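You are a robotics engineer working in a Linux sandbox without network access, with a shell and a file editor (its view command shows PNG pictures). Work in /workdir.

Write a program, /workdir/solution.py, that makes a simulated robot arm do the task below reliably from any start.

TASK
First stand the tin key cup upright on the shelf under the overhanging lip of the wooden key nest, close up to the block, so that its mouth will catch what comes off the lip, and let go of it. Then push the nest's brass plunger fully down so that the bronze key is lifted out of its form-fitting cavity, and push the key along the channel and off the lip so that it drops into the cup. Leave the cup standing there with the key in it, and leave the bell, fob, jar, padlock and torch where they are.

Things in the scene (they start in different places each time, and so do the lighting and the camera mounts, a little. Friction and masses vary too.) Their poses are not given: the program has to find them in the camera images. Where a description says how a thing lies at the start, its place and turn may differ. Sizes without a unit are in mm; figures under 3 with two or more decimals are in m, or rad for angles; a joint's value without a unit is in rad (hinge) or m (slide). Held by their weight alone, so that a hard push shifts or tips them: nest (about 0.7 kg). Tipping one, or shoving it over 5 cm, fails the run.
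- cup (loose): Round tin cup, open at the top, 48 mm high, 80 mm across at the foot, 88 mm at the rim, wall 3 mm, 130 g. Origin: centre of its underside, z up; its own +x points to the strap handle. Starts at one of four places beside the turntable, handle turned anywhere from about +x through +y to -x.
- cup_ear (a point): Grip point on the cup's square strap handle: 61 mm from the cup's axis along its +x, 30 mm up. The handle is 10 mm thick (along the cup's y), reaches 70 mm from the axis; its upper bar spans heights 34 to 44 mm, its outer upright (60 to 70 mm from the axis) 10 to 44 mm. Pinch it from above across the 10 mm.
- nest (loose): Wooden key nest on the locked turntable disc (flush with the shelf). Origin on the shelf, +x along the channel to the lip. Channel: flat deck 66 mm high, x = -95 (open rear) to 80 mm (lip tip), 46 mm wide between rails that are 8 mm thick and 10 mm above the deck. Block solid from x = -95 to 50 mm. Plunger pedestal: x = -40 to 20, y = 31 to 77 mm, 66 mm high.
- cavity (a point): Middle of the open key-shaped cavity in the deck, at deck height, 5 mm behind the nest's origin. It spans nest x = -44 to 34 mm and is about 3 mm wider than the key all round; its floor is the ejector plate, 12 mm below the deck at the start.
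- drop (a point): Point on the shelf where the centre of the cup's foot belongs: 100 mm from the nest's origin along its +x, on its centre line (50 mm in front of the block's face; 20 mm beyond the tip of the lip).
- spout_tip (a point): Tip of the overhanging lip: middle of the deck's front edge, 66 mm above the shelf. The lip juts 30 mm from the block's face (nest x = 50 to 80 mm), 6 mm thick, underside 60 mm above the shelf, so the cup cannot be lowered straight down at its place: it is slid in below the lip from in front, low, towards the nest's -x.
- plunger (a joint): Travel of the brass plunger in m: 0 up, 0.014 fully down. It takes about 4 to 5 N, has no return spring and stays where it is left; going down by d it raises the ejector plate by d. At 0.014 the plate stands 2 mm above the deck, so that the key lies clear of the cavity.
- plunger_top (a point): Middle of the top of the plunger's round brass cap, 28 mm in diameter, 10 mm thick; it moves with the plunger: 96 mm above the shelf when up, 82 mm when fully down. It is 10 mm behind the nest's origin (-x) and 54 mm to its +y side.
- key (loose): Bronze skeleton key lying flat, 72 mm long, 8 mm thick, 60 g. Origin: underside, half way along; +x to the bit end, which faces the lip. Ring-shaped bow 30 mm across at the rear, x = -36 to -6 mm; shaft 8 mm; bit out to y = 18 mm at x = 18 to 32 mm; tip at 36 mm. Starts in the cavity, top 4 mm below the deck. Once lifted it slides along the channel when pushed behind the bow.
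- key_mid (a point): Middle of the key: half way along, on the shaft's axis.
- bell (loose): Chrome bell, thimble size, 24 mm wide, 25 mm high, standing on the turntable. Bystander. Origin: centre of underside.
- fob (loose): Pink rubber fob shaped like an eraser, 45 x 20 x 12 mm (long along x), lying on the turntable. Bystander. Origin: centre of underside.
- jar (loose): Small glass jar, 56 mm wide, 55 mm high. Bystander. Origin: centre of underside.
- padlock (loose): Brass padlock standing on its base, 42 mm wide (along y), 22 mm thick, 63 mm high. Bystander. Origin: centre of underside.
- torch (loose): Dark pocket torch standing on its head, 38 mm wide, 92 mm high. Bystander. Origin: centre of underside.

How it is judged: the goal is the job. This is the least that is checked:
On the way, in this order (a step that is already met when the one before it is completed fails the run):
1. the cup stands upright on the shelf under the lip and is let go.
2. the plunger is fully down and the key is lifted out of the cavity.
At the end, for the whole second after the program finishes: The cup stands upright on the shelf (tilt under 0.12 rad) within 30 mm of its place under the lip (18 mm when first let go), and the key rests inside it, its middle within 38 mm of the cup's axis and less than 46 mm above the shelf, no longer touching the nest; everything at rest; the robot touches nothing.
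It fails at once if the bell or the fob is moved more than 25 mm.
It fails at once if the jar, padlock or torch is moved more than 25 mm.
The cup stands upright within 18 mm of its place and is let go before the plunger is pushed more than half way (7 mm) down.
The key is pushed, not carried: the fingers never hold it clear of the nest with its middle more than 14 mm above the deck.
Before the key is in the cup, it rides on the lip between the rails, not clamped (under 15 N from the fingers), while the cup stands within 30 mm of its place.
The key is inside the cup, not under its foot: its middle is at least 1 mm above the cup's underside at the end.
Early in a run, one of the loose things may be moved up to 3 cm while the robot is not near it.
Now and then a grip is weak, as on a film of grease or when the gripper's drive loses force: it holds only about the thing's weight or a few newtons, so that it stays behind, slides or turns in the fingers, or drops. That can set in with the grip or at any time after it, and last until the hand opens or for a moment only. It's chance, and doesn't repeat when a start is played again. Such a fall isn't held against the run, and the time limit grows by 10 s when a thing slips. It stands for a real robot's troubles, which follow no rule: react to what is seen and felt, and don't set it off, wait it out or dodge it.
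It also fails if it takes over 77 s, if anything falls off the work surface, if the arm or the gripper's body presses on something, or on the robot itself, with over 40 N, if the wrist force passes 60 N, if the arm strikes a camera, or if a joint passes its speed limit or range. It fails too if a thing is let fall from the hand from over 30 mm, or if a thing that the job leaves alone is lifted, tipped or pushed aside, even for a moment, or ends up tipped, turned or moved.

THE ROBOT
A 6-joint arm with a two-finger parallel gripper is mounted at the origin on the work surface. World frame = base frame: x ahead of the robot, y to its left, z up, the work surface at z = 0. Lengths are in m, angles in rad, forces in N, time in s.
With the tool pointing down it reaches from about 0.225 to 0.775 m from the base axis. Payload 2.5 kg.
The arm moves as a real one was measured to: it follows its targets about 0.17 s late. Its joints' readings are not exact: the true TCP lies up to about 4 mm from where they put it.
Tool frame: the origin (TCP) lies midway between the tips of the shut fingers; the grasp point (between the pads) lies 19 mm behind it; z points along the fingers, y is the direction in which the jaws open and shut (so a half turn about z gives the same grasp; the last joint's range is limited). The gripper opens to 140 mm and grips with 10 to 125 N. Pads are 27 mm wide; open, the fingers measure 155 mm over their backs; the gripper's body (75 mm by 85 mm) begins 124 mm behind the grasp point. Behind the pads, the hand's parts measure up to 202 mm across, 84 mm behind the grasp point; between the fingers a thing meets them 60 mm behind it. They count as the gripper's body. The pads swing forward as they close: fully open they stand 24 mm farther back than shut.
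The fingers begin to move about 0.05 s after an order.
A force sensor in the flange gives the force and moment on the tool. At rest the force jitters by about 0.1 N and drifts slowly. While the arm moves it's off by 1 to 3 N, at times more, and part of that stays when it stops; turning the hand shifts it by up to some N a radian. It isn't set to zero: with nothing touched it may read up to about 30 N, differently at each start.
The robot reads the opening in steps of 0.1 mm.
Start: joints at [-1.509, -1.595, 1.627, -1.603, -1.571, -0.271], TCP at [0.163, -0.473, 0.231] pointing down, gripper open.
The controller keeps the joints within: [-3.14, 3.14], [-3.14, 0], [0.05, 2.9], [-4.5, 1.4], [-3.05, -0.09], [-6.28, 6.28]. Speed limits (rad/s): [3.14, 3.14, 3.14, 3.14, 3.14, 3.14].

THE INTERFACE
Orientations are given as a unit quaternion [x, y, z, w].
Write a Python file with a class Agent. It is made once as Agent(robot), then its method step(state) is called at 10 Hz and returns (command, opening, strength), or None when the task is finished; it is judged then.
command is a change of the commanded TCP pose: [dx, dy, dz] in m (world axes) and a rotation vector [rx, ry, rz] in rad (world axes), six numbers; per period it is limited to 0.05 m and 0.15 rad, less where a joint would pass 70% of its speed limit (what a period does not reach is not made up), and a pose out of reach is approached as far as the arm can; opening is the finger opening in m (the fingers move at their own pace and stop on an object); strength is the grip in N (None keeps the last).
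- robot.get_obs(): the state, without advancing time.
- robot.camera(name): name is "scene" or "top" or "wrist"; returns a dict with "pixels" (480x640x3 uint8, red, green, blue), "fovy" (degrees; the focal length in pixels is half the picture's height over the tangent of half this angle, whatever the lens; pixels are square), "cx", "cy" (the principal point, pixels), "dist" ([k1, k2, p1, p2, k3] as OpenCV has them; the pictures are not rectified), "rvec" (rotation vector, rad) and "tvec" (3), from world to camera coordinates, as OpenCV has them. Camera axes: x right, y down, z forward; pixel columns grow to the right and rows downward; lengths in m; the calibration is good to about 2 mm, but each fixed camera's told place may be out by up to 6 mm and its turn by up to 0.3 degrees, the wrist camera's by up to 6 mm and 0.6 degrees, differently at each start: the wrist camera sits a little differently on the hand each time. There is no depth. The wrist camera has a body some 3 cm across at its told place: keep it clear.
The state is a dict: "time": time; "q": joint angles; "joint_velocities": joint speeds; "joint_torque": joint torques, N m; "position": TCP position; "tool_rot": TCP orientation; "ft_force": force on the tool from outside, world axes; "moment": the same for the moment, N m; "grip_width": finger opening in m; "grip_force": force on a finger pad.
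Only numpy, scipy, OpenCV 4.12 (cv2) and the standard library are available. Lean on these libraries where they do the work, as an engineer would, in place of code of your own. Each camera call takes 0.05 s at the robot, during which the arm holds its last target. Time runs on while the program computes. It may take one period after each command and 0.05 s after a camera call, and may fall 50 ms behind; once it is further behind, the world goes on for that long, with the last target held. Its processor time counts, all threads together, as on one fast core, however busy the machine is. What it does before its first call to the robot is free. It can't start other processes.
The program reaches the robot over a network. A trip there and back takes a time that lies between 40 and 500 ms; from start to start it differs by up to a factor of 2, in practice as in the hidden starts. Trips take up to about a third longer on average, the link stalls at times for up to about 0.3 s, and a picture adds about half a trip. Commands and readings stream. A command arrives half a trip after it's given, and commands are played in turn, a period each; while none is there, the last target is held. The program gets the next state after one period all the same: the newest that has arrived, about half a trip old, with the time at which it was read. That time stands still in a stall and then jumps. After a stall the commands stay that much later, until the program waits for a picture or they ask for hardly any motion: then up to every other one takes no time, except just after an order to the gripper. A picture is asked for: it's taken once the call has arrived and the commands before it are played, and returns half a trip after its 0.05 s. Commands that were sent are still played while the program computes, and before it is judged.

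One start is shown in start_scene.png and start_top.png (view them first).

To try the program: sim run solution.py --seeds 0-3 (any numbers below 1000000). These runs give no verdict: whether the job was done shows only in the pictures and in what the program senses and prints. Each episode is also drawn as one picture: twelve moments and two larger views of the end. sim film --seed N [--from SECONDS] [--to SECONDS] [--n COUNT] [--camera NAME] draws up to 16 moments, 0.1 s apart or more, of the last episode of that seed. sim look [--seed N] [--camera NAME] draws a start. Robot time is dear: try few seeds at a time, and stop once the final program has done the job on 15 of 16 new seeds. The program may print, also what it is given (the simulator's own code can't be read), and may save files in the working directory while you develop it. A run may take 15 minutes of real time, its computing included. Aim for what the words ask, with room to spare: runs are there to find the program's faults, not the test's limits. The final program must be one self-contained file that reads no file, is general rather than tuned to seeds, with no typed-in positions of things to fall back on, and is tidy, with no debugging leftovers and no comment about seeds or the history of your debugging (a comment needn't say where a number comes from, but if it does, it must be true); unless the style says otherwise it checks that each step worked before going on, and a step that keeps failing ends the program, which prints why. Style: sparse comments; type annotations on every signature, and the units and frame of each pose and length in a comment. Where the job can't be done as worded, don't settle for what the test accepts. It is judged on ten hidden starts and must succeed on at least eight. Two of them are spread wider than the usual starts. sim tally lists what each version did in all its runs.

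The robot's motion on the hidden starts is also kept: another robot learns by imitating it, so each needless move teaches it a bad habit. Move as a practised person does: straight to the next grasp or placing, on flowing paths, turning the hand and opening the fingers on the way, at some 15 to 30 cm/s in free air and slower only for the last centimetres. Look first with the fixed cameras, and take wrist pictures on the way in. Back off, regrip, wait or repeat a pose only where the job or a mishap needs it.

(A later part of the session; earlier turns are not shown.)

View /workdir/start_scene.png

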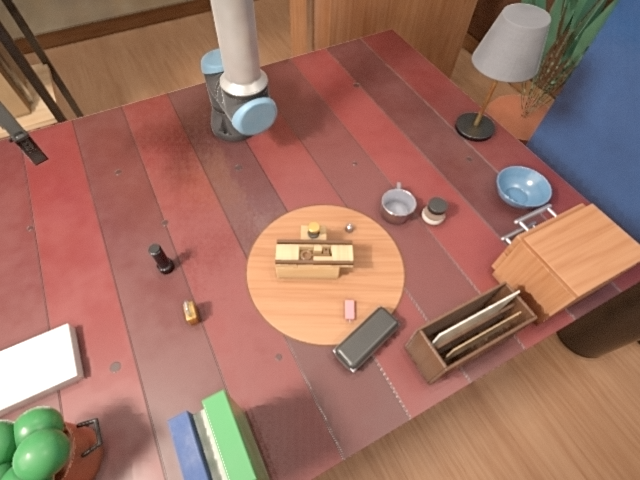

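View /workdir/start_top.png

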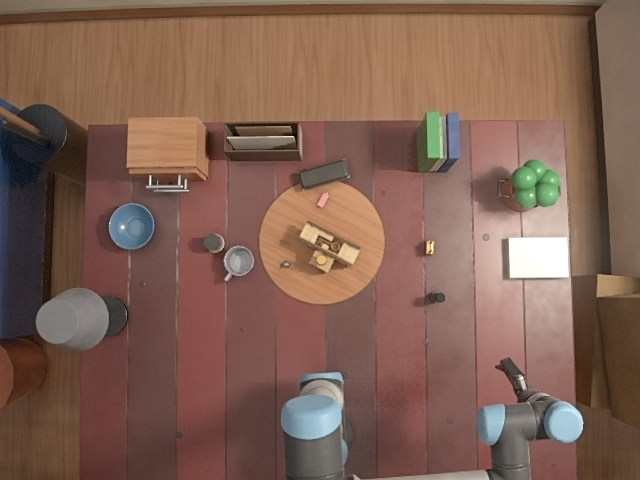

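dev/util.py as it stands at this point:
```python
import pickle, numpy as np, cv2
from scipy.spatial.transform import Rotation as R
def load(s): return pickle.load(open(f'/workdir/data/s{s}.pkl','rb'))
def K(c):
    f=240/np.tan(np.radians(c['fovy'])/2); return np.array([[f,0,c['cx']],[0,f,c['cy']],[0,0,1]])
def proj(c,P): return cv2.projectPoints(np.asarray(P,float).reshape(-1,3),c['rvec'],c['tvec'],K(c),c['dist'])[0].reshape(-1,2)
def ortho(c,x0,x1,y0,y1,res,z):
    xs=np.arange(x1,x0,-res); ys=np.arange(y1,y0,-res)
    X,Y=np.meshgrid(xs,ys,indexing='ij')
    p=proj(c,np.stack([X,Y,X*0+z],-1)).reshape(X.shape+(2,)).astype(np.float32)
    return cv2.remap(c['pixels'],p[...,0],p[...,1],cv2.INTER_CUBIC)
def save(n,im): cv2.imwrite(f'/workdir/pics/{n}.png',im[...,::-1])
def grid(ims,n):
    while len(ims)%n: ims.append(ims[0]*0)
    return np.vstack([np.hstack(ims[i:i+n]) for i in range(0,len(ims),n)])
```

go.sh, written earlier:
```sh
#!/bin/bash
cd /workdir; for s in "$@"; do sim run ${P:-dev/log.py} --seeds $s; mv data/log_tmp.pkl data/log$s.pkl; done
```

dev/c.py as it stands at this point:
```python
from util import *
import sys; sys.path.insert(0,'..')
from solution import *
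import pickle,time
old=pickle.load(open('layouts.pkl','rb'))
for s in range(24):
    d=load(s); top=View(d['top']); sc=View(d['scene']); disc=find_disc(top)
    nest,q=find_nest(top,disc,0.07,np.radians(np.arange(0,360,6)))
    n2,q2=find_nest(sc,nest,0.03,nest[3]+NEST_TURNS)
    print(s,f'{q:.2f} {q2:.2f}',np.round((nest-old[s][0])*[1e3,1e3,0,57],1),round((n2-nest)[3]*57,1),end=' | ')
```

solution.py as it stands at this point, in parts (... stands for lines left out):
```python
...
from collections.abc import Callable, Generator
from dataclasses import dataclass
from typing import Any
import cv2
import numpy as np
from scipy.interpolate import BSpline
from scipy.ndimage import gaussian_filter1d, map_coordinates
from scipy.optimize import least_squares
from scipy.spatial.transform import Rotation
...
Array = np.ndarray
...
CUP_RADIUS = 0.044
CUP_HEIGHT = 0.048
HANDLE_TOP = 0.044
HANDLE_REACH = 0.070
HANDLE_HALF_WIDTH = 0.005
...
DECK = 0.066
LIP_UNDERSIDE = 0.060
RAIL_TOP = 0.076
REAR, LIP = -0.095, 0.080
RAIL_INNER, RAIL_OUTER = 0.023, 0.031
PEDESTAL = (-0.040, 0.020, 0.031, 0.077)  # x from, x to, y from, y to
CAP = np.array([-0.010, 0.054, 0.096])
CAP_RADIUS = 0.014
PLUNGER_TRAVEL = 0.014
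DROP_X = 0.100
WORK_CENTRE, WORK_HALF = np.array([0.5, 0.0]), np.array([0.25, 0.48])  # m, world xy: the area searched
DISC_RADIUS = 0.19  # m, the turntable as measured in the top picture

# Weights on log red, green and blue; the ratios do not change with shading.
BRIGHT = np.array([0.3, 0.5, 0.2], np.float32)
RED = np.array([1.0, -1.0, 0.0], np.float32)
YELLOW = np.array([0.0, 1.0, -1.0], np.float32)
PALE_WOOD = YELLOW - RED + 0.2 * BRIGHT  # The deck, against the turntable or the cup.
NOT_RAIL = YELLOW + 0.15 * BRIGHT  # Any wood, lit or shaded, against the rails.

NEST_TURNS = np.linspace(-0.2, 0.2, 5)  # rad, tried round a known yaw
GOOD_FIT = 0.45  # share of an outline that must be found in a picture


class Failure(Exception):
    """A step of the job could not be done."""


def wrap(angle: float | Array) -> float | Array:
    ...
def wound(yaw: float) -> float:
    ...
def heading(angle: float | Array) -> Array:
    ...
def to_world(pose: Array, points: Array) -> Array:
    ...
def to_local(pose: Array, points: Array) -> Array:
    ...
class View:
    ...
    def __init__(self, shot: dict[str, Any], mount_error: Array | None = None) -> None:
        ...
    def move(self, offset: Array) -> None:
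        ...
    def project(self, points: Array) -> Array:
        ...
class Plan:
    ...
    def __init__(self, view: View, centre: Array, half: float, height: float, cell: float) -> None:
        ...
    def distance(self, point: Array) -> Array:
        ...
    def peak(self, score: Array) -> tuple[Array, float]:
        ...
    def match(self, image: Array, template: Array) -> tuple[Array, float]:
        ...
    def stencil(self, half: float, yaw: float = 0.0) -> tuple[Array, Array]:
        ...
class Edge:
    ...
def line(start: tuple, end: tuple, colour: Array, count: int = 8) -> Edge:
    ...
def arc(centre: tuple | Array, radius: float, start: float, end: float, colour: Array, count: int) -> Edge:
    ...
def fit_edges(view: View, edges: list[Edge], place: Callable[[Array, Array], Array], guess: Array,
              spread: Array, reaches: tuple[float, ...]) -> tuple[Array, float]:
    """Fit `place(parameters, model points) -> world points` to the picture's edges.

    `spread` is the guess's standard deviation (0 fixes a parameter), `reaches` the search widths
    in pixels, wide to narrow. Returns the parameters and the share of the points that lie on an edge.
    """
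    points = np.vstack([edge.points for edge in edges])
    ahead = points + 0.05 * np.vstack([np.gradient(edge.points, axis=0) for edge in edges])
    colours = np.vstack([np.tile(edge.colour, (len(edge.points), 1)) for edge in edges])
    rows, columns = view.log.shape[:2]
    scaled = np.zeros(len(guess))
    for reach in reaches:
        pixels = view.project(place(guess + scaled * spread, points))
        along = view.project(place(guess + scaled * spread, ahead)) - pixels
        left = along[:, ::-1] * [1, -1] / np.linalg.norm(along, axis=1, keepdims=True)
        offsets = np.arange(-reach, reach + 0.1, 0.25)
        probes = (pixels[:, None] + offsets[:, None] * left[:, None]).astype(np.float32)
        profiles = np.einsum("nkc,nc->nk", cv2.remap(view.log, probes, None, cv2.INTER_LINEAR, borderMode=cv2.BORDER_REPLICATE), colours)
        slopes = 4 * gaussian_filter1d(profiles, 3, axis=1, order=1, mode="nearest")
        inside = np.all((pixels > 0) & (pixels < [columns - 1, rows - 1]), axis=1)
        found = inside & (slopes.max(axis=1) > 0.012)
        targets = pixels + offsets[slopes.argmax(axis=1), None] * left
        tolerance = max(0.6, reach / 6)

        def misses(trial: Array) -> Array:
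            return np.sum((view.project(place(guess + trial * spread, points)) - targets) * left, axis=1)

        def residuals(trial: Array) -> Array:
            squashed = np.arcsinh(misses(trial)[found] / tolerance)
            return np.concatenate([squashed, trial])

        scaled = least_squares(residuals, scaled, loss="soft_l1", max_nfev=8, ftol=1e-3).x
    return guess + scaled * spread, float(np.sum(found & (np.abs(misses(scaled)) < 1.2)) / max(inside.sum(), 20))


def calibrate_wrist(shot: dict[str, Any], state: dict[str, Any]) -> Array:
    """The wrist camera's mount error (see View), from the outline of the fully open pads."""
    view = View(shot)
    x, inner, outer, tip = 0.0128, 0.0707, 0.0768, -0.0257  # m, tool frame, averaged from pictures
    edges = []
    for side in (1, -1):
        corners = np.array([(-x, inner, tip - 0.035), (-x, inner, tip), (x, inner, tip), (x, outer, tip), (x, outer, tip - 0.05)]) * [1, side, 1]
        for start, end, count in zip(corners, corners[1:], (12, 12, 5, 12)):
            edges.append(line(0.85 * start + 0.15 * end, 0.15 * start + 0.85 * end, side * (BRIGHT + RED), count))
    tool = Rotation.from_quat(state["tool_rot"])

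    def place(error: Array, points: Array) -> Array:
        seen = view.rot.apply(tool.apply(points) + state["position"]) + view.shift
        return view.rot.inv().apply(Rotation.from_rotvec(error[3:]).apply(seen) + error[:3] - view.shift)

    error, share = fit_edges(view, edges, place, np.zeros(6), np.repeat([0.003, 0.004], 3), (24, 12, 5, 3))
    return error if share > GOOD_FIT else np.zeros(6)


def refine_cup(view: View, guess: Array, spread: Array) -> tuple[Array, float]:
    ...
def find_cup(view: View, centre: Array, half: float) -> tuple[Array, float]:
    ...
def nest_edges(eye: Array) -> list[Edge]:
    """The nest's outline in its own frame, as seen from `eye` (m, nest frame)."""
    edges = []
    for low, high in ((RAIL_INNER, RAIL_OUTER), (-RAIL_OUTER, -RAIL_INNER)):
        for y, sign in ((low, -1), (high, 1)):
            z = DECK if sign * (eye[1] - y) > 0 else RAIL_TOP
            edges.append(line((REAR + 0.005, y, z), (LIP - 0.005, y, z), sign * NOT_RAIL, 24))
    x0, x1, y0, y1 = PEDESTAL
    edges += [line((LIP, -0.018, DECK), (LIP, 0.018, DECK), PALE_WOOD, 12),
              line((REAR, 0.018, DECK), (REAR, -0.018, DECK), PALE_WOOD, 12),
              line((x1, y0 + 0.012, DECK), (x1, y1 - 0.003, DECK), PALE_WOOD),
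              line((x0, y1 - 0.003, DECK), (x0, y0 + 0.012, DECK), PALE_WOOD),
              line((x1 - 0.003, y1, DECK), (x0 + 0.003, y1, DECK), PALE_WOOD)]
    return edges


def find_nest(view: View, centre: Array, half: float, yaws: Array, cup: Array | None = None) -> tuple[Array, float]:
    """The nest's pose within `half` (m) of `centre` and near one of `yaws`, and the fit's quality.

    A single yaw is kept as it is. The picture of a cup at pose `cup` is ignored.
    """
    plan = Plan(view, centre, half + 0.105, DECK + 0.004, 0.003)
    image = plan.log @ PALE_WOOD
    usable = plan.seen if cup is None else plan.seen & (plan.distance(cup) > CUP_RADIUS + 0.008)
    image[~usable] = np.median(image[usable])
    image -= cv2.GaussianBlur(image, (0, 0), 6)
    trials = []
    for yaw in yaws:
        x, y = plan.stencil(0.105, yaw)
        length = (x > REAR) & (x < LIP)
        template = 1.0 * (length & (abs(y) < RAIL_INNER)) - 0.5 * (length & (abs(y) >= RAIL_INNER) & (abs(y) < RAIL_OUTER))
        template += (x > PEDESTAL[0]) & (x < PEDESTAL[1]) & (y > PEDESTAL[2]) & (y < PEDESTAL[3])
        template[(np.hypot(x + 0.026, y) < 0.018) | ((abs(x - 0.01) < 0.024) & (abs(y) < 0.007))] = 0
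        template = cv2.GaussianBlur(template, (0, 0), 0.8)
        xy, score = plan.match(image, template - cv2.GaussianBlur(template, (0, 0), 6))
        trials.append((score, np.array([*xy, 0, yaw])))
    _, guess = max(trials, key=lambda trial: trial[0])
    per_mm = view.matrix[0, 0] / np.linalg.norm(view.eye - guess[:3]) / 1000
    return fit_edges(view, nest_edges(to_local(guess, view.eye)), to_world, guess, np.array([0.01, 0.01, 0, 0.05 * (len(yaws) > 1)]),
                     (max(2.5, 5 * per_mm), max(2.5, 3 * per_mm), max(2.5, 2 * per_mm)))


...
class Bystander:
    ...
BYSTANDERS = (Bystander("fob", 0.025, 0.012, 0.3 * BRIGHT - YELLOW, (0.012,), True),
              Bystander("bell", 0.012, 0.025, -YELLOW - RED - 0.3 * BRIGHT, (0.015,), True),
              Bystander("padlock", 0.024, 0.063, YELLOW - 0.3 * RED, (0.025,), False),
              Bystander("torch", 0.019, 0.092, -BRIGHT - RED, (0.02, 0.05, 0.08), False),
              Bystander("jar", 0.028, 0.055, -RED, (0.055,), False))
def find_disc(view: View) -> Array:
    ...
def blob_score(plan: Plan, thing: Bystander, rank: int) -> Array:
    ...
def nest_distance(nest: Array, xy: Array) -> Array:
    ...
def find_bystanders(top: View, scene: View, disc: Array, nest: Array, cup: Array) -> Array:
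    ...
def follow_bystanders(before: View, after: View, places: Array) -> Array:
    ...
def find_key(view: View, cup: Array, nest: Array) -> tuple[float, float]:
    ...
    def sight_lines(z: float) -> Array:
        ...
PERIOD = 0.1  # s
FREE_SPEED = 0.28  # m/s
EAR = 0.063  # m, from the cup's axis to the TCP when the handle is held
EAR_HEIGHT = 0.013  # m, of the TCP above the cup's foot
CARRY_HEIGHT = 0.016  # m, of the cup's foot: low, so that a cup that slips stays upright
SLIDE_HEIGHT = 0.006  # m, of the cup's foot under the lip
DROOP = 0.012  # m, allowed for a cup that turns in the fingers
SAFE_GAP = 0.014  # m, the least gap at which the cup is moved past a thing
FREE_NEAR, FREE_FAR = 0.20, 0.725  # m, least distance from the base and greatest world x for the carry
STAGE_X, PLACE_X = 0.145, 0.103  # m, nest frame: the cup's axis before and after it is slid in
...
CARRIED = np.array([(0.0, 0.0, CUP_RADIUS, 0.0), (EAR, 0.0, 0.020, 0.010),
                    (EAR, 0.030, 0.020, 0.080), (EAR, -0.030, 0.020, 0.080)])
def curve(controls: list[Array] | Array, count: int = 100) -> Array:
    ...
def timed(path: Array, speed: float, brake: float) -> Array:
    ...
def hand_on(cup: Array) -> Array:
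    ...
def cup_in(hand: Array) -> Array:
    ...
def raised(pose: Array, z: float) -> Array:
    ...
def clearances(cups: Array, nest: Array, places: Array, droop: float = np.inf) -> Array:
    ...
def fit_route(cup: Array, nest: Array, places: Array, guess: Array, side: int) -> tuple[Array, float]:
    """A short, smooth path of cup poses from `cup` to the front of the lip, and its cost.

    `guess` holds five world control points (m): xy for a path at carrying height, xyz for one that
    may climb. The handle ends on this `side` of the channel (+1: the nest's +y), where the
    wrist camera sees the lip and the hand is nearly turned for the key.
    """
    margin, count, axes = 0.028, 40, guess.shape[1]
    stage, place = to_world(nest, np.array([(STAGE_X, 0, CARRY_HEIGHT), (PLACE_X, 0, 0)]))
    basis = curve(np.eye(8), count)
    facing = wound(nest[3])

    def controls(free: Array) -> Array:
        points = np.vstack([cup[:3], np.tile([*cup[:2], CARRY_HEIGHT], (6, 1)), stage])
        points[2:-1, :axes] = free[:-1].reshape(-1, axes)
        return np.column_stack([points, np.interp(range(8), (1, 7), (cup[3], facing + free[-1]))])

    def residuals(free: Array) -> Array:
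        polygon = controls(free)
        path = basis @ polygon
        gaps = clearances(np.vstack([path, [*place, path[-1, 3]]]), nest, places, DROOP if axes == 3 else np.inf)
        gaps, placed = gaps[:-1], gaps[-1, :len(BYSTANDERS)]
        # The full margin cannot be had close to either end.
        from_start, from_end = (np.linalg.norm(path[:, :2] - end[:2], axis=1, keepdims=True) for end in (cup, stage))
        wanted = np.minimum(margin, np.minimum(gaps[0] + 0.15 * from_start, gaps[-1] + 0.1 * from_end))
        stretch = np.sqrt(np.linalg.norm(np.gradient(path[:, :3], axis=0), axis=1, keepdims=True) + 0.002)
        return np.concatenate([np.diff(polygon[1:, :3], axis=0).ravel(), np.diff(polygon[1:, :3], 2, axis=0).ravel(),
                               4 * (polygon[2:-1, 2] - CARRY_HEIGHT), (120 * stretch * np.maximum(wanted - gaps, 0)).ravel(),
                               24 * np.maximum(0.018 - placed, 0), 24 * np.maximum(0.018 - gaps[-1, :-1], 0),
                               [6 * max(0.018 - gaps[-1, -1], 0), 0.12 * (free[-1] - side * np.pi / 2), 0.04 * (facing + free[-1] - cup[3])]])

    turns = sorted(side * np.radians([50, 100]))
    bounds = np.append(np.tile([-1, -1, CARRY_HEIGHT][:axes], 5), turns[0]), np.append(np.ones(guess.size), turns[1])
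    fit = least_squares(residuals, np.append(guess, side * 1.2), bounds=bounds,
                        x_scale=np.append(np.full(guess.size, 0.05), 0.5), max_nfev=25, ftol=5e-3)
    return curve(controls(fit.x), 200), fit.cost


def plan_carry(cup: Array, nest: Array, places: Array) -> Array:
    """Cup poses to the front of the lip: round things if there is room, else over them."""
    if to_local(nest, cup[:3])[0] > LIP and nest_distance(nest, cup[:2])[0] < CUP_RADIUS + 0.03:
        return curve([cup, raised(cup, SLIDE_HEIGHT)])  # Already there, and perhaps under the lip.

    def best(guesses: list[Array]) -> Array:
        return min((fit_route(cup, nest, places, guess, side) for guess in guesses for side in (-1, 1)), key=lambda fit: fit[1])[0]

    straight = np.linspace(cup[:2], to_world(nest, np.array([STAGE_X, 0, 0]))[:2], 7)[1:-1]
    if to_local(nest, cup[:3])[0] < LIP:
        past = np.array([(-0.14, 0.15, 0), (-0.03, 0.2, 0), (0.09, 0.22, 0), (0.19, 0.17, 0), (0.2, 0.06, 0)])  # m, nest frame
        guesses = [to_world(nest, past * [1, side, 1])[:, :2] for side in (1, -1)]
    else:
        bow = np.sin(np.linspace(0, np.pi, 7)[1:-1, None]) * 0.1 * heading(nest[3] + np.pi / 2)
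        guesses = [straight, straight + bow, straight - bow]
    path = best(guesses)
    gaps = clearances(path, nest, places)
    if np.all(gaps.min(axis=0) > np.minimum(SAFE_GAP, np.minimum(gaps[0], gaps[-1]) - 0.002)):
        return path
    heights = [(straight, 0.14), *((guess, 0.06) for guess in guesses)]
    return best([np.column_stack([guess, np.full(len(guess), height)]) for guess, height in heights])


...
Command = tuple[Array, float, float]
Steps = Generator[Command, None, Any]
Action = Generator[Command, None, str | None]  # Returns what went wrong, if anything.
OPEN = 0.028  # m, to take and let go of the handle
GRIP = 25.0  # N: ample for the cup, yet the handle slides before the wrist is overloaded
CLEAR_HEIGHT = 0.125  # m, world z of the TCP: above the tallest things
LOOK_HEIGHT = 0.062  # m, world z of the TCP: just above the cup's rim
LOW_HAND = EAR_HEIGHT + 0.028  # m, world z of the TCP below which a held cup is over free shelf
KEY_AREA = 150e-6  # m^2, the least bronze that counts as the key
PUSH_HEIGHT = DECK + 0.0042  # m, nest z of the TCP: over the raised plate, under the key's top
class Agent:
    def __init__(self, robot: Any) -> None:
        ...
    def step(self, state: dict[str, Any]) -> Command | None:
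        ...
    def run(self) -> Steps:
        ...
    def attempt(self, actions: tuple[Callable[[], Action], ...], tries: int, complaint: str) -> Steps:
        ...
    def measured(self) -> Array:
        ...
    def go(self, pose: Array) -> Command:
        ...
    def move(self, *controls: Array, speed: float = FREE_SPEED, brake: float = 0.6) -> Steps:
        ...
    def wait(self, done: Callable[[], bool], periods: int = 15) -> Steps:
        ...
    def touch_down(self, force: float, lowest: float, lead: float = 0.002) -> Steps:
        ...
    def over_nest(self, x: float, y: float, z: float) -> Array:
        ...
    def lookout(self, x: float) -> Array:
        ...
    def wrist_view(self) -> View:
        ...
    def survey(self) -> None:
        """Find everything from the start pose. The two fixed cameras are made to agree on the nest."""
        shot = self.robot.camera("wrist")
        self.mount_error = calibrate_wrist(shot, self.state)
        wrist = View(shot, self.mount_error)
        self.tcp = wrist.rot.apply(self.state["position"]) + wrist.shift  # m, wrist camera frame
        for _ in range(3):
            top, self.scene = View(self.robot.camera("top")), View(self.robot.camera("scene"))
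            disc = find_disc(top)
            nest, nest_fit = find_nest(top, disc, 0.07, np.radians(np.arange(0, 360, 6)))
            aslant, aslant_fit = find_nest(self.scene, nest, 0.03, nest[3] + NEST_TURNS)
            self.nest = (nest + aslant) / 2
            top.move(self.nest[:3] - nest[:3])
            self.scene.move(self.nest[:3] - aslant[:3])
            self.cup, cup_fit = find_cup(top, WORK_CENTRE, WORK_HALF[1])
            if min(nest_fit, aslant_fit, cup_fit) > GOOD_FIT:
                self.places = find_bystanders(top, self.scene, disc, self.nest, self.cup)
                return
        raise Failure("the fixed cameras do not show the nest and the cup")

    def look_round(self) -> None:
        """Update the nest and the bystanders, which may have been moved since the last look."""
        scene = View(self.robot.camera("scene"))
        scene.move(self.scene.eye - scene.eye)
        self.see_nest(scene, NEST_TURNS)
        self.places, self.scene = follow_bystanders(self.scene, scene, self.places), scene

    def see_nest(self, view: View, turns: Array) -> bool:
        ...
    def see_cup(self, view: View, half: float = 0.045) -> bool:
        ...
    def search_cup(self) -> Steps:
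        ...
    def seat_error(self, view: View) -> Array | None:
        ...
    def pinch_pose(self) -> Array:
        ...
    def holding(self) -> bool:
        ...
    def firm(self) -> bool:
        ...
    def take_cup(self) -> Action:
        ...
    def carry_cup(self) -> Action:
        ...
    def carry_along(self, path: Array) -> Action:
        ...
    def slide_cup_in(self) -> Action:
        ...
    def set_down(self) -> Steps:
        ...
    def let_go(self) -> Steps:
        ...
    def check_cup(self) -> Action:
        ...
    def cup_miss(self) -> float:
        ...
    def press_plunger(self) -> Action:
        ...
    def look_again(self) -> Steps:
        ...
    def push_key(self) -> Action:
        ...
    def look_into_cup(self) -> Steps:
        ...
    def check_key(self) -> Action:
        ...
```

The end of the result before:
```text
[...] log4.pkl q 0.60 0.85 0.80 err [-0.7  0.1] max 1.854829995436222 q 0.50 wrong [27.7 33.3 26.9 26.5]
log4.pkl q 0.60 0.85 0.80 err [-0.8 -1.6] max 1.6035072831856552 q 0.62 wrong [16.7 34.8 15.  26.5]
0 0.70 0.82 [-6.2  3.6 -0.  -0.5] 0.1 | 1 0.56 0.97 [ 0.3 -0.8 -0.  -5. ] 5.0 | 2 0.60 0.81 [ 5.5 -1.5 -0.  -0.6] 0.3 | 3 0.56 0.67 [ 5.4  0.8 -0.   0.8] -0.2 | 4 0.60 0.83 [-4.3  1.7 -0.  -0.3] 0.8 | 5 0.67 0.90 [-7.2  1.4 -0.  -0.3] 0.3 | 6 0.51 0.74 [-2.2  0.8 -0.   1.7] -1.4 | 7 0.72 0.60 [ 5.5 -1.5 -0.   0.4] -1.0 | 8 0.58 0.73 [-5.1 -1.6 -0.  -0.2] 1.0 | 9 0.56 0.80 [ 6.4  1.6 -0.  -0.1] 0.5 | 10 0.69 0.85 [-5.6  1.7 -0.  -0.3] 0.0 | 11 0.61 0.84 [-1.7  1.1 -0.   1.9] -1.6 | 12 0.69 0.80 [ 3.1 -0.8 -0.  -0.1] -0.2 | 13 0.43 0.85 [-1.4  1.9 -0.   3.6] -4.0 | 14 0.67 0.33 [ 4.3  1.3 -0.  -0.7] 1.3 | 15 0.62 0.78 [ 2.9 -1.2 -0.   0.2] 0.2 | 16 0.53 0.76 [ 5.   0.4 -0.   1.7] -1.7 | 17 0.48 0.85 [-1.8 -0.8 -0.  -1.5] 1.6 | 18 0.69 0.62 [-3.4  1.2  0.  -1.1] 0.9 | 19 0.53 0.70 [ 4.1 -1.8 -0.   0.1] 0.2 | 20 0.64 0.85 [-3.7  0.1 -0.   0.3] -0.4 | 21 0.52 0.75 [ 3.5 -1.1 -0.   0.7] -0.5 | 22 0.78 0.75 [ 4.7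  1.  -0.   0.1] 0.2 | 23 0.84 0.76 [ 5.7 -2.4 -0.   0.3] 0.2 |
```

```bash
cd /workdir; python3 - <<'E'
s=open('solution.py').read()
def rep(a,b):
    global s
    assert s.count(a)==1,a
    s=s.replace(a,b)
rep('''    edges = []
    for low, high in ((RAIL''','''    # From afar the rails are too thin to show their hue; close up, hue tells them from their shadows.
    not_rail = BRIGHT if np.linalg.norm(eye) > 0.6 else YELLOW + 0.15 * BRIGHT
    edges = []
    for low, high in ((RAIL''')
rep("sign * NOT_RAIL","sign * not_rail")
rep("NOT_RAIL = YELLOW + 0.15 * BRIGHT  # Any wood, lit or shaded, against the rails.\n","")
rep("  # The deck, against the turntable or the cup.","")
rep("(max(2.5, 5 * per_mm), max(2.5, 3 * per_mm), max(2.5, 2 * per_mm)))","(max(2.5, 5 * per_mm), *[max(2.5, 3 * per_mm)] * 2))")
rep("    return guess + scaled * spread, float(np.sum(found & (np.abs(misses(scaled)) < 1.2)) / max(inside.sum(), 20))",
"    on_edge = found & (np.abs(misses(scaled)) < max(1.2, reaches[-1] / 3))\n    return guess + scaled * spread, float(on_edge.sum() / max(inside.sum(), 20))")
rep("GOOD_FIT = 0.45","GOOD_FIT = 0.42")

# planner: movable staging point, no credit for ending in a tight spot
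rep('''    def controls(free: Array) -> Array:
        points = np.vstack([cup[:3], np.tile([*cup[:2], CARRY_HEIGHT], (6, 1)), stage])
        points[2:-1, :axes] = free[:-1].reshape(-1, axes)''','''    def controls(free: Array) -> Array:
        """`free` holds the control points, the end's world xy offset from `stage`, and the handle's turn."""
        points = np.vstack([cup[:3], np.tile([*cup[:2], CARRY_HEIGHT], (6, 1)), stage + [*free[-3:-1], 0]])
        points[2:-1, :axes] = free[:-3].reshape(-1, axes)''')
rep('''        wanted = np.minimum(margin, np.minimum(gaps[0] + 0.15 * from_start, gaps[-1] + 0.1 * from_end))
''','''        wanted = np.minimum(margin, np.minimum(gaps[0] + 0.15 * from_start, at_end + 0.1 * from_end))
''')
rep('''    facing = wound(nest[3])
''','''    facing = wound(nest[3])
    at_end = np.append(np.full(len(BYSTANDERS) + 2, 0.018), min(0.018, FREE_FAR - CUP_RADIUS - stage[0]))
''')
rep('''                               24 * np.maximum(0.018 - placed, 0), 24 * np.maximum(0.018 - gaps[-1, :-1], 0),
                               [6 * max(0.018 - gaps[-1, -1], 0), 0.12 *''','''                               24 * np.maximum(0.018 - placed, 0), 24 * np.maximum(at_end - gaps[-1], 0), 8 * free[-3:-1],
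                               [0.12 *''')
rep('''    bounds = np.append(np.tile([-1, -1, CARRY_HEIGHT][:axes], 5), turns[0]), np.append(np.ones(guess.size), turns[1])
    fit = least_squares(residuals, np.append(guess, side * 1.2), bounds=bounds,
                        x_scale=np.append(np.full(guess.size, 0.05), 0.5), max_nfev=25, ftol=5e-3)''','''    lower = [*np.tile([-1, -1, CARRY_HEIGHT][:axes], 5), -0.025, -0.025, turns[0]]
    upper = [*np.ones(guess.size), 0.025, 0.025, turns[1]]
    fit = least_squares(residuals, [*guess.ravel(), 0, 0, side * 1.2], bounds=(lower, upper),
                        x_scale=[*np.full(guess.size + 2, 0.05), 0.5], max_nfev=25, ftol=5e-3)''')
rep('''    if np.all(gaps.min(axis=0) > np.minimum(SAFE_GAP, np.minimum(gaps[0], gaps[-1]) - 0.002)):
        return path
    heights = [(straight, 0.14), *((guess, 0.06) for guess in guesses)]
    return best([np.column_stack([guess, np.full(len(guess), height)]) for guess, height in heights])''',
'''    least = np.minimum(SAFE_GAP, gaps[0] - 0.002)
    least[-1] = min(least[-1], gaps[-1, -1] - 0.01)
    if np.all(gaps.min(axis=0) > least):
        return path
    heights = [(straight, 0.14), *((guess, 0.06) for guess in guesses)]
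    return best([np.column_stack([guess, np.full(len(guess), height)]) for guess, height in heights])''')
rep('''        self.see_nest(scene, NEST_TURNS)
''','''        nest, fit = find_nest(scene, self.nest, 0.04, self.nest[3] + NEST_TURNS, self.cup)
        if fit > GOOD_FIT:
            self.nest, self.scene_nest = self.nest + nest - self.scene_nest, nest
''')
rep('''            top.move(self.nest[:3] - nest[:3])
''','''            self.scene_nest = raised(self.nest, 0) + [0, 0, 0, aslant[3] - self.nest[3]]  # As the scene camera sees it.
            top.move(self.nest[:3] - nest[:3])
''')
s=s.replace("raised(self.nest, 0) + [0, 0, 0, aslant[3] - self.nest[3]]","np.append(self.nest[:3], aslant[3])")
open('solution.py','w').write(s)
E
cd dev; export OMP_NUM_THREADS=1; python3 n.py;python3 c.py
cat > st.py <<'E'
# planner stress test: logged layouts, jittered
from util import *
import sys,glob; sys.path.insert(0,'..')
from solution import *
import pickle,time
D=pickle.load(open('layouts.pkl','rb'))
L=pickle.load(open('../data/log30.pkl','rb')); g=lambda k:[c for n,i,c in L['pics'] if n==k][0]
top,sc=View(g('top')),View(g('scene')); disc=find_disc(top); nest,_=find_nest(top,disc,.07,np.radians(np.arange(0,360,6))); n2,_=find_nest(sc,nest,.03,nest[3]+NEST_TURNS); sc.move(nest[:3]-n2[:3]); cup,_=find_cup(top,WORK_CENTRE,.48)
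D.append((nest,cup,find_bystanders(top,sc,disc,nest,cup)))
rng=np.random.default_rng(1); n=0; climbs=0; T=[]; ims=[]
for rep in range(6):
  for s,(nest,cup,b) in enumerate(D):
    cup=cup.copy(); b=b.copy()
    if rep: cup[:2]+=rng.uniform(-.03,.03,2); cup[3]=rng.uniform(0,6.3); b[2:]+=rng.uniform(-.04,.04,(3,2))
    cup[3]=wound(cup[3]); g0=clearances(cup[None],nest,b)[0,:-1].min()
    if g0<.005: continue
    t=time.process_time(); p=plan_carry(cup,nest,b); T.append(time.process_time()-t)
    g=clearances(p,nest,b,DROOP); n+=1; climbs+=p[:,2].max()>.03
    i,j=np.unravel_index(g[:,:-1].argmin(),g[:,:-1].shape)
    if g[i,j]<min(.012,g0-.002) or g[:,-1].min()<-.015 or (rep==0 and s in(11,24,15)): print(rep,s,f'gap {g[i,j]*1e3:.0f} at {i} obj {j} start {g0*1e3:.0f} bound {g[:,-1].min()*1e3:.0f} zmax {p[:,2].max()*1e3:.0f}',np.round(to_local(nest,p[-1,:3])*1e3),np.round(to_local(nest,[*b[min(j,4)],0])*1e3))
print(n,climbs,np.mean(T),np.max(T))
E
python3 st.py
```

```text
log1.pkl q 0.78 0.85 0.45 err [0.3 0.9] max 1.0446465340149946 q 0.43 wrong [24.3 16.7 35.9 24.4]
log1.pkl q 0.78 0.85 0.45 err [0.2 1.1] max 4.691671763366118 q 0.28 wrong [25.7 20.  30.6 23.4]
log11.pkl q 0.70 0.69 0.52 err [0.8 1. ] max 3.121463040412462 q 0.46 wrong [27.1 15.4 29.6 41.7]
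log15.pkl q 0.80 0.90 0.76 err [-0.   1.9] max 1.8809577190466515 q 0.81 wrong [25.9 21.1 63.  28.6]
log19.pkl q 0.87 0.84 0.70 err [-0.9 -1.4] max 1.4011479606712225 q 0.89 wrong [43.2 22.6 39.1 31.4]
log19.pkl q 0.87 0.84 0.70 err [ 0.4 -0.9] max 1.8686839820987227 q 0.77 wrong [37.5 39.3 30.  32.3]
log21.pkl q 0.85 0.85 0.44 err [ 0.1 -0.1] max 0.4171159139717732 q 0.59 wrong [36.5 23.4 34.  24.1]
log30.pkl q 0.90 0.76 0.53 err [0.7 1.7] max 1.6816117626347402 q 0.59 wrong [37.3 22.9 36.4 23.5]
log31.pkl q 0.72 0.83 0.67 err [0.5 0.7] max 0.747919821877394 q 0.72 wrong [27.3 20.  40.9 39.3]
log31.pkl q 0.72 0.83 0.67 err [0.7 0.2] max 0.7499595856379073 q 0.75 wrong [31.9 18.8 27.3 22.4]
log32.pkl q 0.82 0.79 0.42 err [0.4 0.6] max 0.6261593796600404 q 0.45 wrong [21.2 14.8 17.6 24.5]
log32.pkl q 0.82 0.79 0.42 err [0.8 1.1] max 1.1710919950373844 q 0.43 wrong [29.5 20.4 21.9 24. ]
log4.pkl q 0.89 0.56 0.67 err [-0.5  0.1] max 1.6756349267613044 q 0.50 wrong [28.3 33.3 23.1 21.2]
log4.pkl q 0.89 0.56 0.67 err [-0.6 -1.5] max 1.52670046744874 q 0.62 wrong [27.9 34.8 15.  26.5]
0 0.84 0.81 [ 0.3  0.2 -0.  -0.1] -0.2 | 1 0.78 0.73 [ 0.1 -0.2 -0.   0. ] -0.1 | 2 0.89 0.80 [ 0.4  0.6 -0.  -0.1] -0.5 | 3 0.81 0.88 [-0. -0. -0. -0.] 0.2 | 4 0.89 0.65 [ 0.1 -0.2 -0.   0. ] 0.5 | 5 0.86 0.78 [ 0.1  0.1 -0.   0. ] 0.2 | 6 0.71 0.56 [ 0.3 -0.  -0.  -0.1] 0.0 | 7 0.90 0.88 [-0.1 -0.  -0.   0.1] -0.4 | 8 0.77 0.81 [ 0.1  0.1 -0.   0. ] 0.3 | 9 0.91 0.67 [-0.  -0.1 -0.   0. ] 0.1 | 10 0.86 0.60 [ 0.   0.  -0.   0.2] -0.6 | 11 0.70 0.74 [-0.1 -0.3 -0.   0.2] -0.2 | 12 0.81 0.86 [ 0.2  0.2 -0.   0. ] 0.1 | 13 0.83 0.69 [ 0.   0.1 -0.  -0. ] -0.7 | 14 0.81 0.87 [-0.1  0.2 -0.   0. ] 0.1 | 15 0.80 0.90 [-0.2  0.1 -0.  -0.4] 0.4 | 16 0.88 0.81 [ 0.   0.1 -0.   0. ] 0.2 | 17 0.75 0.60 [ 0.1 -0.  -0.   0.1] -0.0 | 18 0.83 0.61 [ 0.2  0.   0.  -0.1] -0.1 | 19 0.87 0.87 [ 0.1  0.1 -0.   0.1] 0.1 | 20 0.71 0.65 [ 0.2  0.1 -0.   0. ] -0.4 | 21 0.85 0.78 [-0.1  0.1 -0.   0. ] -0.0 | 22 0.85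 0.89 [-0.3  0.1 -0.  -0.2] 1.1 | 23 0.88 0.92 [-0.   0.1 -0.  -0.3] 0.9 | 0 11 gap 15 at 73 obj 2 start 62 bound 17 zmax 16 [145.  -0.  16.] [235.  51.  -0.]
0 15 gap 23 at 185 obj 5 start 49 bound 32 zmax 94 [148.   1.  16.] [120. 177.  -0.]
0 24 gap 13 at 184 obj 2 start 47 bound 29 zmax 99 [142. -10.  16.] [201.  53.   0.]
2 15 gap 12 at 197 obj 3 start 137 bound 16 zmax 66 [141.   5.  16.] [212.  56.  -0.]
2 24 gap 3 at 195 obj 2 start 42 bound 21 zmax 68 [140. -20.  16.] [204.  35.   0.]
4 24 gap 11 at 194 obj 2 start 62 bound 27 zmax 69 [141.   5.  16.] [215.  46.   0.]
134 17 0.2045522948656716 0.7196823900000009
```

```bash
cd /workdir; python3 - <<'E'
s=open('solution.py').read()
def rep(a,b):
    global s
    assert s.count(a)==1,a
    s=s.replace(a,b)
rep('''    not_rail = BRIGHT if np.linalg.norm(eye) > 0.6 else YELLOW + 0.15 * BRIGHT
''','''    inner, outer = (BRIGHT, BRIGHT) if np.linalg.norm(eye) > 0.6 else (YELLOW + 0.15 * BRIGHT, YELLOW + RED + 0.3 * BRIGHT)
''')
rep("sign * not_rail","sign * (inner if abs(y) == RAIL_INNER else outer)")
open('solution.py','w').write(s)
E
cd dev; export OMP_NUM_THREADS=1; python3 n.py
```

```text
log1.pkl q 0.78 0.85 0.42 err [0.2 0.9] max 1.057420836335478 q 0.45 wrong [27.1 20.  35.9 24.4]
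log1.pkl q 0.78 0.85 0.42 err [0.2 1.1] max 4.188265486478728 q 0.28 wrong [28.6 20.  30.6 23.4]
log11.pkl q 0.70 0.69 0.52 err [0.8 1.2] max 3.043758004502196 q 0.46 wrong [27.1 21.1 29.6 41.7]
log15.pkl q 0.80 0.90 0.74 err [-0.1  1.9] max 1.894193704307087 q 0.75 wrong [24.1 21.1 55.6 28.6]
log19.pkl q 0.87 0.84 0.66 err [-0.9 -1.4] max 1.4393581787249117 q 1.00 wrong [46.5 29.  39.1 40. ]
log19.pkl q 0.87 0.84 0.66 err [ 0.4 -1. ] max 1.9067279679321982 q 0.81 wrong [42.5 46.4 30.  32.3]
log21.pkl q 0.85 0.85 0.44 err [-0.1 -0.1] max 0.33425604254392705 q 0.60 wrong [36.5 20.3 36.2 25.9]
log30.pkl q 0.90 0.76 0.50 err [0.4 1.6] max 1.6533192422037217 q 0.57 wrong [34.9 24.3 36.4 30.9]
log31.pkl q 0.72 0.83 0.72 err [0.5 0.6] max 0.6419676976131853 q 0.66 wrong [20.5 25.7 36.4 32.1]
log31.pkl q 0.72 0.83 0.72 err [0.8 0.1] max 0.8010909653504773 q 0.68 wrong [30.4 16.9 25.  24. ]
log32.pkl q 0.82 0.79 0.42 err [0.4 0.4] max 0.4557594571515272 q 0.47 wrong [26.2 14.8 26.5 24.5]
log32.pkl q 0.82 0.79 0.42 err [0.8 1.2] max 1.2266012049062285 q 0.40 wrong [30.6 20.4 25.  24. ]
log4.pkl q 0.89 0.56 0.69 err [-0.6  0.1] max 0.6611340081764376 q 0.69 wrong [32.6 40.7 30.8 41.2]
log4.pkl q 0.89 0.56 0.69 err [-0.7 -0.8] max 1.326437337703903 q 0.66 wrong [26.8 47.8 15.  41.2]
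```

```bash
cd /workdir/dev; cat > z2.py <<'E'
from util import *
import sys,glob,os; sys.path.insert(0,'..')
from solution import *
np.set_printoptions(precision=1,suppress=True,linewidth=200)
for s in (1,21,32,31):
    L=pickle.load(open(f'../data/log{s}.pkl','rb')); pics=L['pics']
    w=[c for n,i,c in pics if n=='wrist']; e=calibrate_wrist(w[0],L['states'][0])
    top=View([c for n,i,c in pics if n=='top'][0]); nest,qt=find_nest(top,find_disc(top),0.07,np.radians(np.arange(0,360,6)))
    v=View(w[-2],e); true,q0=find_nest(v,nest,.04,nest[3]+NEST_TURNS); print(s,q0,e*1e3)
    for ed in nest_edges(to_local(true,v.eye)):
        p=v.project(to_world(true,ed.points)); a=p[-1]-p[0]; l=a[::-1]*[1,-1]/np.linalg.norm(a); o=np.arange(-6,6.1,.25)
        pr=cv2.remap(v.log,(p[:,None]+o[:,None]*l).astype(np.float32),None,1)@ed.colour
        sl=4*gaussian_filter1d(pr,3,axis=1,order=1,mode='nearest')
        print('  ',ed.points[0]*1e3,'off',np.percentile(o[sl.argmax(1)],[15,50,85]),'slope',np.percentile(sl.max(1),[15,50])*1e3)
E
python3 z2.py
```

```text
1 0.4444444444444444 [-3.1  0.5  1.5 -7.8 -4.5 -4.8]
   [-90.  23.  66.] off [3.5 3.8 4. ] slope [24.5 26.9]
   [-90.  31.  76.] off [-1.2 -0.2  0.9] slope [27.1 37.5]
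   [-90. -31.  76.] off [-0.2  0.2  1.7] slope [25.8 36.1]
   [-90. -23.  76.] off [-2.  -1.8 -1.2] slope [23.  28.3]
   [ 80. -18.  66.] off [-1.  -0.4  0. ] slope [30.2 32.4]
   [-95.  18.  66.] off [-3.1 -2.9 -2.4] slope [37.1 50.6]
   [20. 43. 66.] off [-3.  -2.8 -1. ] slope [58.8 61.6]
   [-40.  74.  66.] off [-2.2 -1.4 -1. ] slope [36.4 39.3]
   [17. 77. 66.] off [-2.  -2.  -1.8] slope [52.9 58.7]
21 0.4236111111111111 [ 0.6 -2.  -1.3  0.5  2.4  0. ]
   [-90.  23.  66.] off [-2.8  1.2  1.5] slope [21.9 24. ]
   [-90.  31.  76.] off [-2.  -1.4  2.2] slope [17.5 23.3]
   [-90. -31.  76.] off [-0.1  0.   0.2] slope [46.2 56.5]
   [-90. -23.  76.] off [-1.6  3.   3.8] slope [19.4 24. ]
   [ 80. -18.  66.] off [1.5 2.  2. ] slope [13.4 16.5]
   [-95.  18.  66.] off [-0.3 -0.2  0.3] slope [30.3 41.5]
   [20. 43. 66.] off [-5.  -4.8 -4. ] slope [16.4 19.2]
   [-40.  74.  66.] off [0.3 0.5 0.8] slope [26.5 30.3]
   [17. 77. 66.] off [-0.9  1.2  3.5] slope [12.1 21.4]
32 0.4166666666666667 [-0.2 -0.7 -2.3 -1.1 -1.3  6.2]
   [-90.  23.  66.] off [1.5 2.  2.9] slope [18.4 21.2]
   [-90.  31.  76.] off [-3.4 -2.4  3. ] slope [11.9 28.7]
   [-90. -31.  76.] off [-0.6 -0.2  0.5] slope [22.9 26.2]
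   [-90. -23.  76.] off [-3.2 -2.  -0.9] slope [19.7 23.3]
   [ 80. -18.  66.] off [2.  2.5 3.5] slope [ 8.5 10.3]
   [-95.  18.  66.] off [-0.8 -0.5  0.2] slope [20.5 34.7]
   [20. 43. 66.] off [-4.7 -4.4 -2.1] slope [22.5 25.5]
   [-40.  74.  66.] off [0.  0.2 1. ] slope [14.4 16.8]
   [17. 77. 66.] off [-1.2 -0.6  0.2] slope [17.9 23.8]
31 0.7222222222222222 [ 4.6 -3.5 -0.7 -1.1  2.5  7.7]
   [-90.  23.  66.] off [0.8 1.  1.8] slope [29.4 32.7]
   [-90.  31.  76.] off [-0.9  0.   0.4] slope [26.9 31.3]
   [-90. -31.  76.] off [-0.9 -0.5  0.1] slope [12.6 18.4]
   [-90. -23.  66.] off [-1.8 -0.8  0. ] slope [23.5 25.8]
   [ 80. -18.  66.] off [-2.2 -1.6 -0.4] slope [12.2 18.7]
   [-95.  18.  66.] off [-0.8 -0.6 -0.2] slope [51.8 61.1]
   [20. 43. 66.] off [-2.  -1.8 -1.3] slope [57.7 59.7]
   [-40.  74.  66.] off [-0.5  0.   0.2] slope [41.2 51.3]
   [17. 77. 66.] off [-1.2 -0.8 -0. ] slope [43.3 59.5]
```

```bash
cd /workdir; python3 - <<'E'
s=open('solution.py').read()
def rep(a,b):
    global s
    assert s.count(a)==1,a
    s=s.replace(a,b)
rep("(max(2.5, 5 * per_mm), *[max(2.5, 3 * per_mm)] * 2))","(max(2.5, 5 * per_mm),) * 3)")
rep("max(1.2, reaches[-1] / 3)","max(1.2, 0.4 * reaches[-1])")
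rep("GOOD_FIT = 0.42","GOOD_FIT = 0.45")
open('solution.py','w').write(s)
E
cd dev; export OMP_NUM_THREADS=1; sed -i 's/(13,8,5)/(13,13,13)/' n.py; python3 n.py; cd ..;  dev/go.sh 11 31 33 34 2>&1 | grep -v "^1 run"
```

```text
log1.pkl q 0.78 0.85 0.74 err [0.4 0.9] max 0.9286393426815177 q 0.72 wrong [58.6 28.3 69.2 26.7]
log1.pkl q 0.78 0.85 0.74 err [-0.9  1.1] max 1.1272455745207717 q 0.60 wrong [50.8 30.9 47.2 23.4]
log11.pkl q 0.70 0.69 0.86 err [0.6 2.8] max 2.9015240783475194 q 0.49 wrong [40.7 26.3 44.4 41.7]
log15.pkl q 0.80 0.90 0.88 err [-0.3  1.8] max 1.8146856942737182 q 0.78 wrong [35.2 21.1 55.6 42.9]
log19.pkl q 0.87 0.84 0.81 err [-0.5 -1.4] max 1.4048642273973024 q 0.83 wrong [37.2 32.3 30.4 40. ]
log19.pkl q 0.87 0.84 0.81 err [-0.7 -0.9] max 0.8865633478725936 q 0.93 wrong [52.5 39.3 40.  38.7]
log21.pkl q 0.85 0.85 0.73 err [ 0.2 -0.2] max 0.227034699019974 q 0.80 wrong [52.7 32.8 50.  39.7]
log30.pkl q 0.90 0.76 0.72 err [0.5 1.6] max 1.6122589013612527 q 0.67 wrong [73.5 34.3 70.9 36.8]
log31.pkl q 0.72 0.83 0.91 err [0.4 0.8] max 0.7914110905484358 q 1.00 wrong [40.9 25.7 50.  57.1]
log31.pkl q 0.72 0.83 0.91 err [0.5 0.1] max 0.5288266928471678 q 0.88 wrong [59.4 27.7 54.5 37.3]
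log32.pkl q 0.82 0.79 0.65 err [0.3 0.5] max 0.5702387848959773 q 0.62 wrong [38.5 14.8 50.  30.2]
log32.pkl q 0.82 0.79 0.65 err [0.8 1.2] max 1.2423829766423555 q 0.66 wrong [46.8 16.7 31.2 25.5]
log4.pkl q 0.89 0.56 0.90 err [-0.8  0.1] max 0.8124325279511632 q 0.78 wrong [57.4 40.7 46.2 47.1]
log4.pkl q 0.89 0.56 0.90 err [-0.9 -0.3] max 0.8701995243055756 q 0.86 wrong [65.9 43.5 25.  47.1]
seed 11: ran (20.32 s, 0.45 s of it while the program computed)
  peaks (forces smoothed over 0.04 s; joint_speed as a share of its limit): {'wrist_N': 16.54, 'joint_speed': 0.38}
  printed:
      nest 0.74 [ 4.8 -2.7  0.  -0.1]
      cup 0.93 [-6.  30.4  0.   0.2]
      nest 0.7 [ 0.1 -0.2  0.   0.1]
      route zmax 16.0 gap 15.82 alpha -50.0
      held 0.86 [-0.3 -0.2 -1.4  0. ]
      nest 0.74 [5.  5.2 0.  0. ]
      nest 0.76 [-0.8  1.2  0.  -0.7]
      cup 0.8 [ 0.9  0.5  0.  -0. ]
      cup 0.78 [-0.7  0.8  0.  -0.4]
      key 800.0 36.65 cup at [103.9   0.2  -0.1] nest z 0.14
    Done: the key lies in the cup.
seed 11 drawn, picture: /workdir/pics/film_38_11.png
seed 31: ran (19.66 s, 0.32 s of it while the program computed)
  peaks (forces smoothed over 0.04 s; joint_speed as a share of its limit): {'wrist_N': 16.51, 'joint_speed': 0.52}
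  printed:
      nest 0.81 [-13.   -3.6   0.    0.7]
      cup 0.95 [-15.7  10.6   0.   -0.5]
      nest 0.78 [-0.2  0.1  0.   0.4]
      route zmax 16.0 gap 23.9 alpha 64.67
      held 0.83 [-0.4 -0.3 -0.6  0. ]
      nest 0.96 [-6.9  2.8  0.   0. ]
      nest 0.86 [ 1.3 -0.1  0.   0.2]
      cup 0.8 [0.9 0.1 0.  0. ]
      cup 0.7 [-1.6 -0.4  0.  -0.5]
      key 798.0 36.21 cup at [103.    1.3  -0.7] nest z 0.66
    Done: the key lies in the cup.
seed 31 drawn, picture: /workdir/pics/film_39_31.png
seed 33: ran (19.29 s, 0.42 s of it while the program computed)
  peaks (forces smoothed over 0.04 s; joint_speed as a share of its limit): {'wrist_N': 17.22, 'joint_speed': 0.25}
  printed:
      nest 0.68 [ 0.6 -1.3  0.  -0.6]
      cup 0.96 [-2.1 20.4  0.  -0.5]
      nest 0.66 [-0.   0.6  0.  -0.1]
      route zmax 16.0 gap 21.85 alpha 86.25
      held 0.78 [ 0.2 -0.6 -1.6  0. ]
      nest 0.73 [-2.  2.  0.  0.]
      nest 0.78 [1.  1.3 0.  0.1]
      cup 0.78 [ 0.9  0.4  0.  -0.3]
      cup 0.8 [-1.4  1.2  0.  -0.1]
      key 690.0 34.54 cup at [103.3   1.5  -0.5] nest z 0.51
    Done: the key lies in the cup.
seed 33 drawn, picture: /workdir/pics/film_40_33.png
seed 34: ran (18.59 s, 0.35 s of it while the program computed)
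  peaks (forces smoothed over 0.04 s; joint_speed as a share of its limit): {'wrist_N': 18.06, 'joint_speed': 0.31}
  printed:
      nest 0.9 [1.1 3.2 0.  0.1]
      cup 0.97 [-21.4  15.6   0.    0.2]
      nest 0.85 [ 0.  -0.1  0.   0. ]
      route zmax 16.0 gap 21.71 alpha 70.79
      held 0.71 [-0.2  0.4 -1.8  0. ]
      nest 0.81 [-1.   6.4  0.   0. ]
      nest 0.96 [ 0.  -0.1  0.  -0.3]
      cup 0.76 [ 0.7  0.2  0.  -0.5]
      cup 0.84 [-1.4  0.5  0.  -0.6]
      key 691.0 38.44 cup at [103.4   0.9  -0.6] nest z 0.55
    Done: the key lies in the cup.
seed 34 drawn, picture: /workdir/pics/film_41_34.png
```

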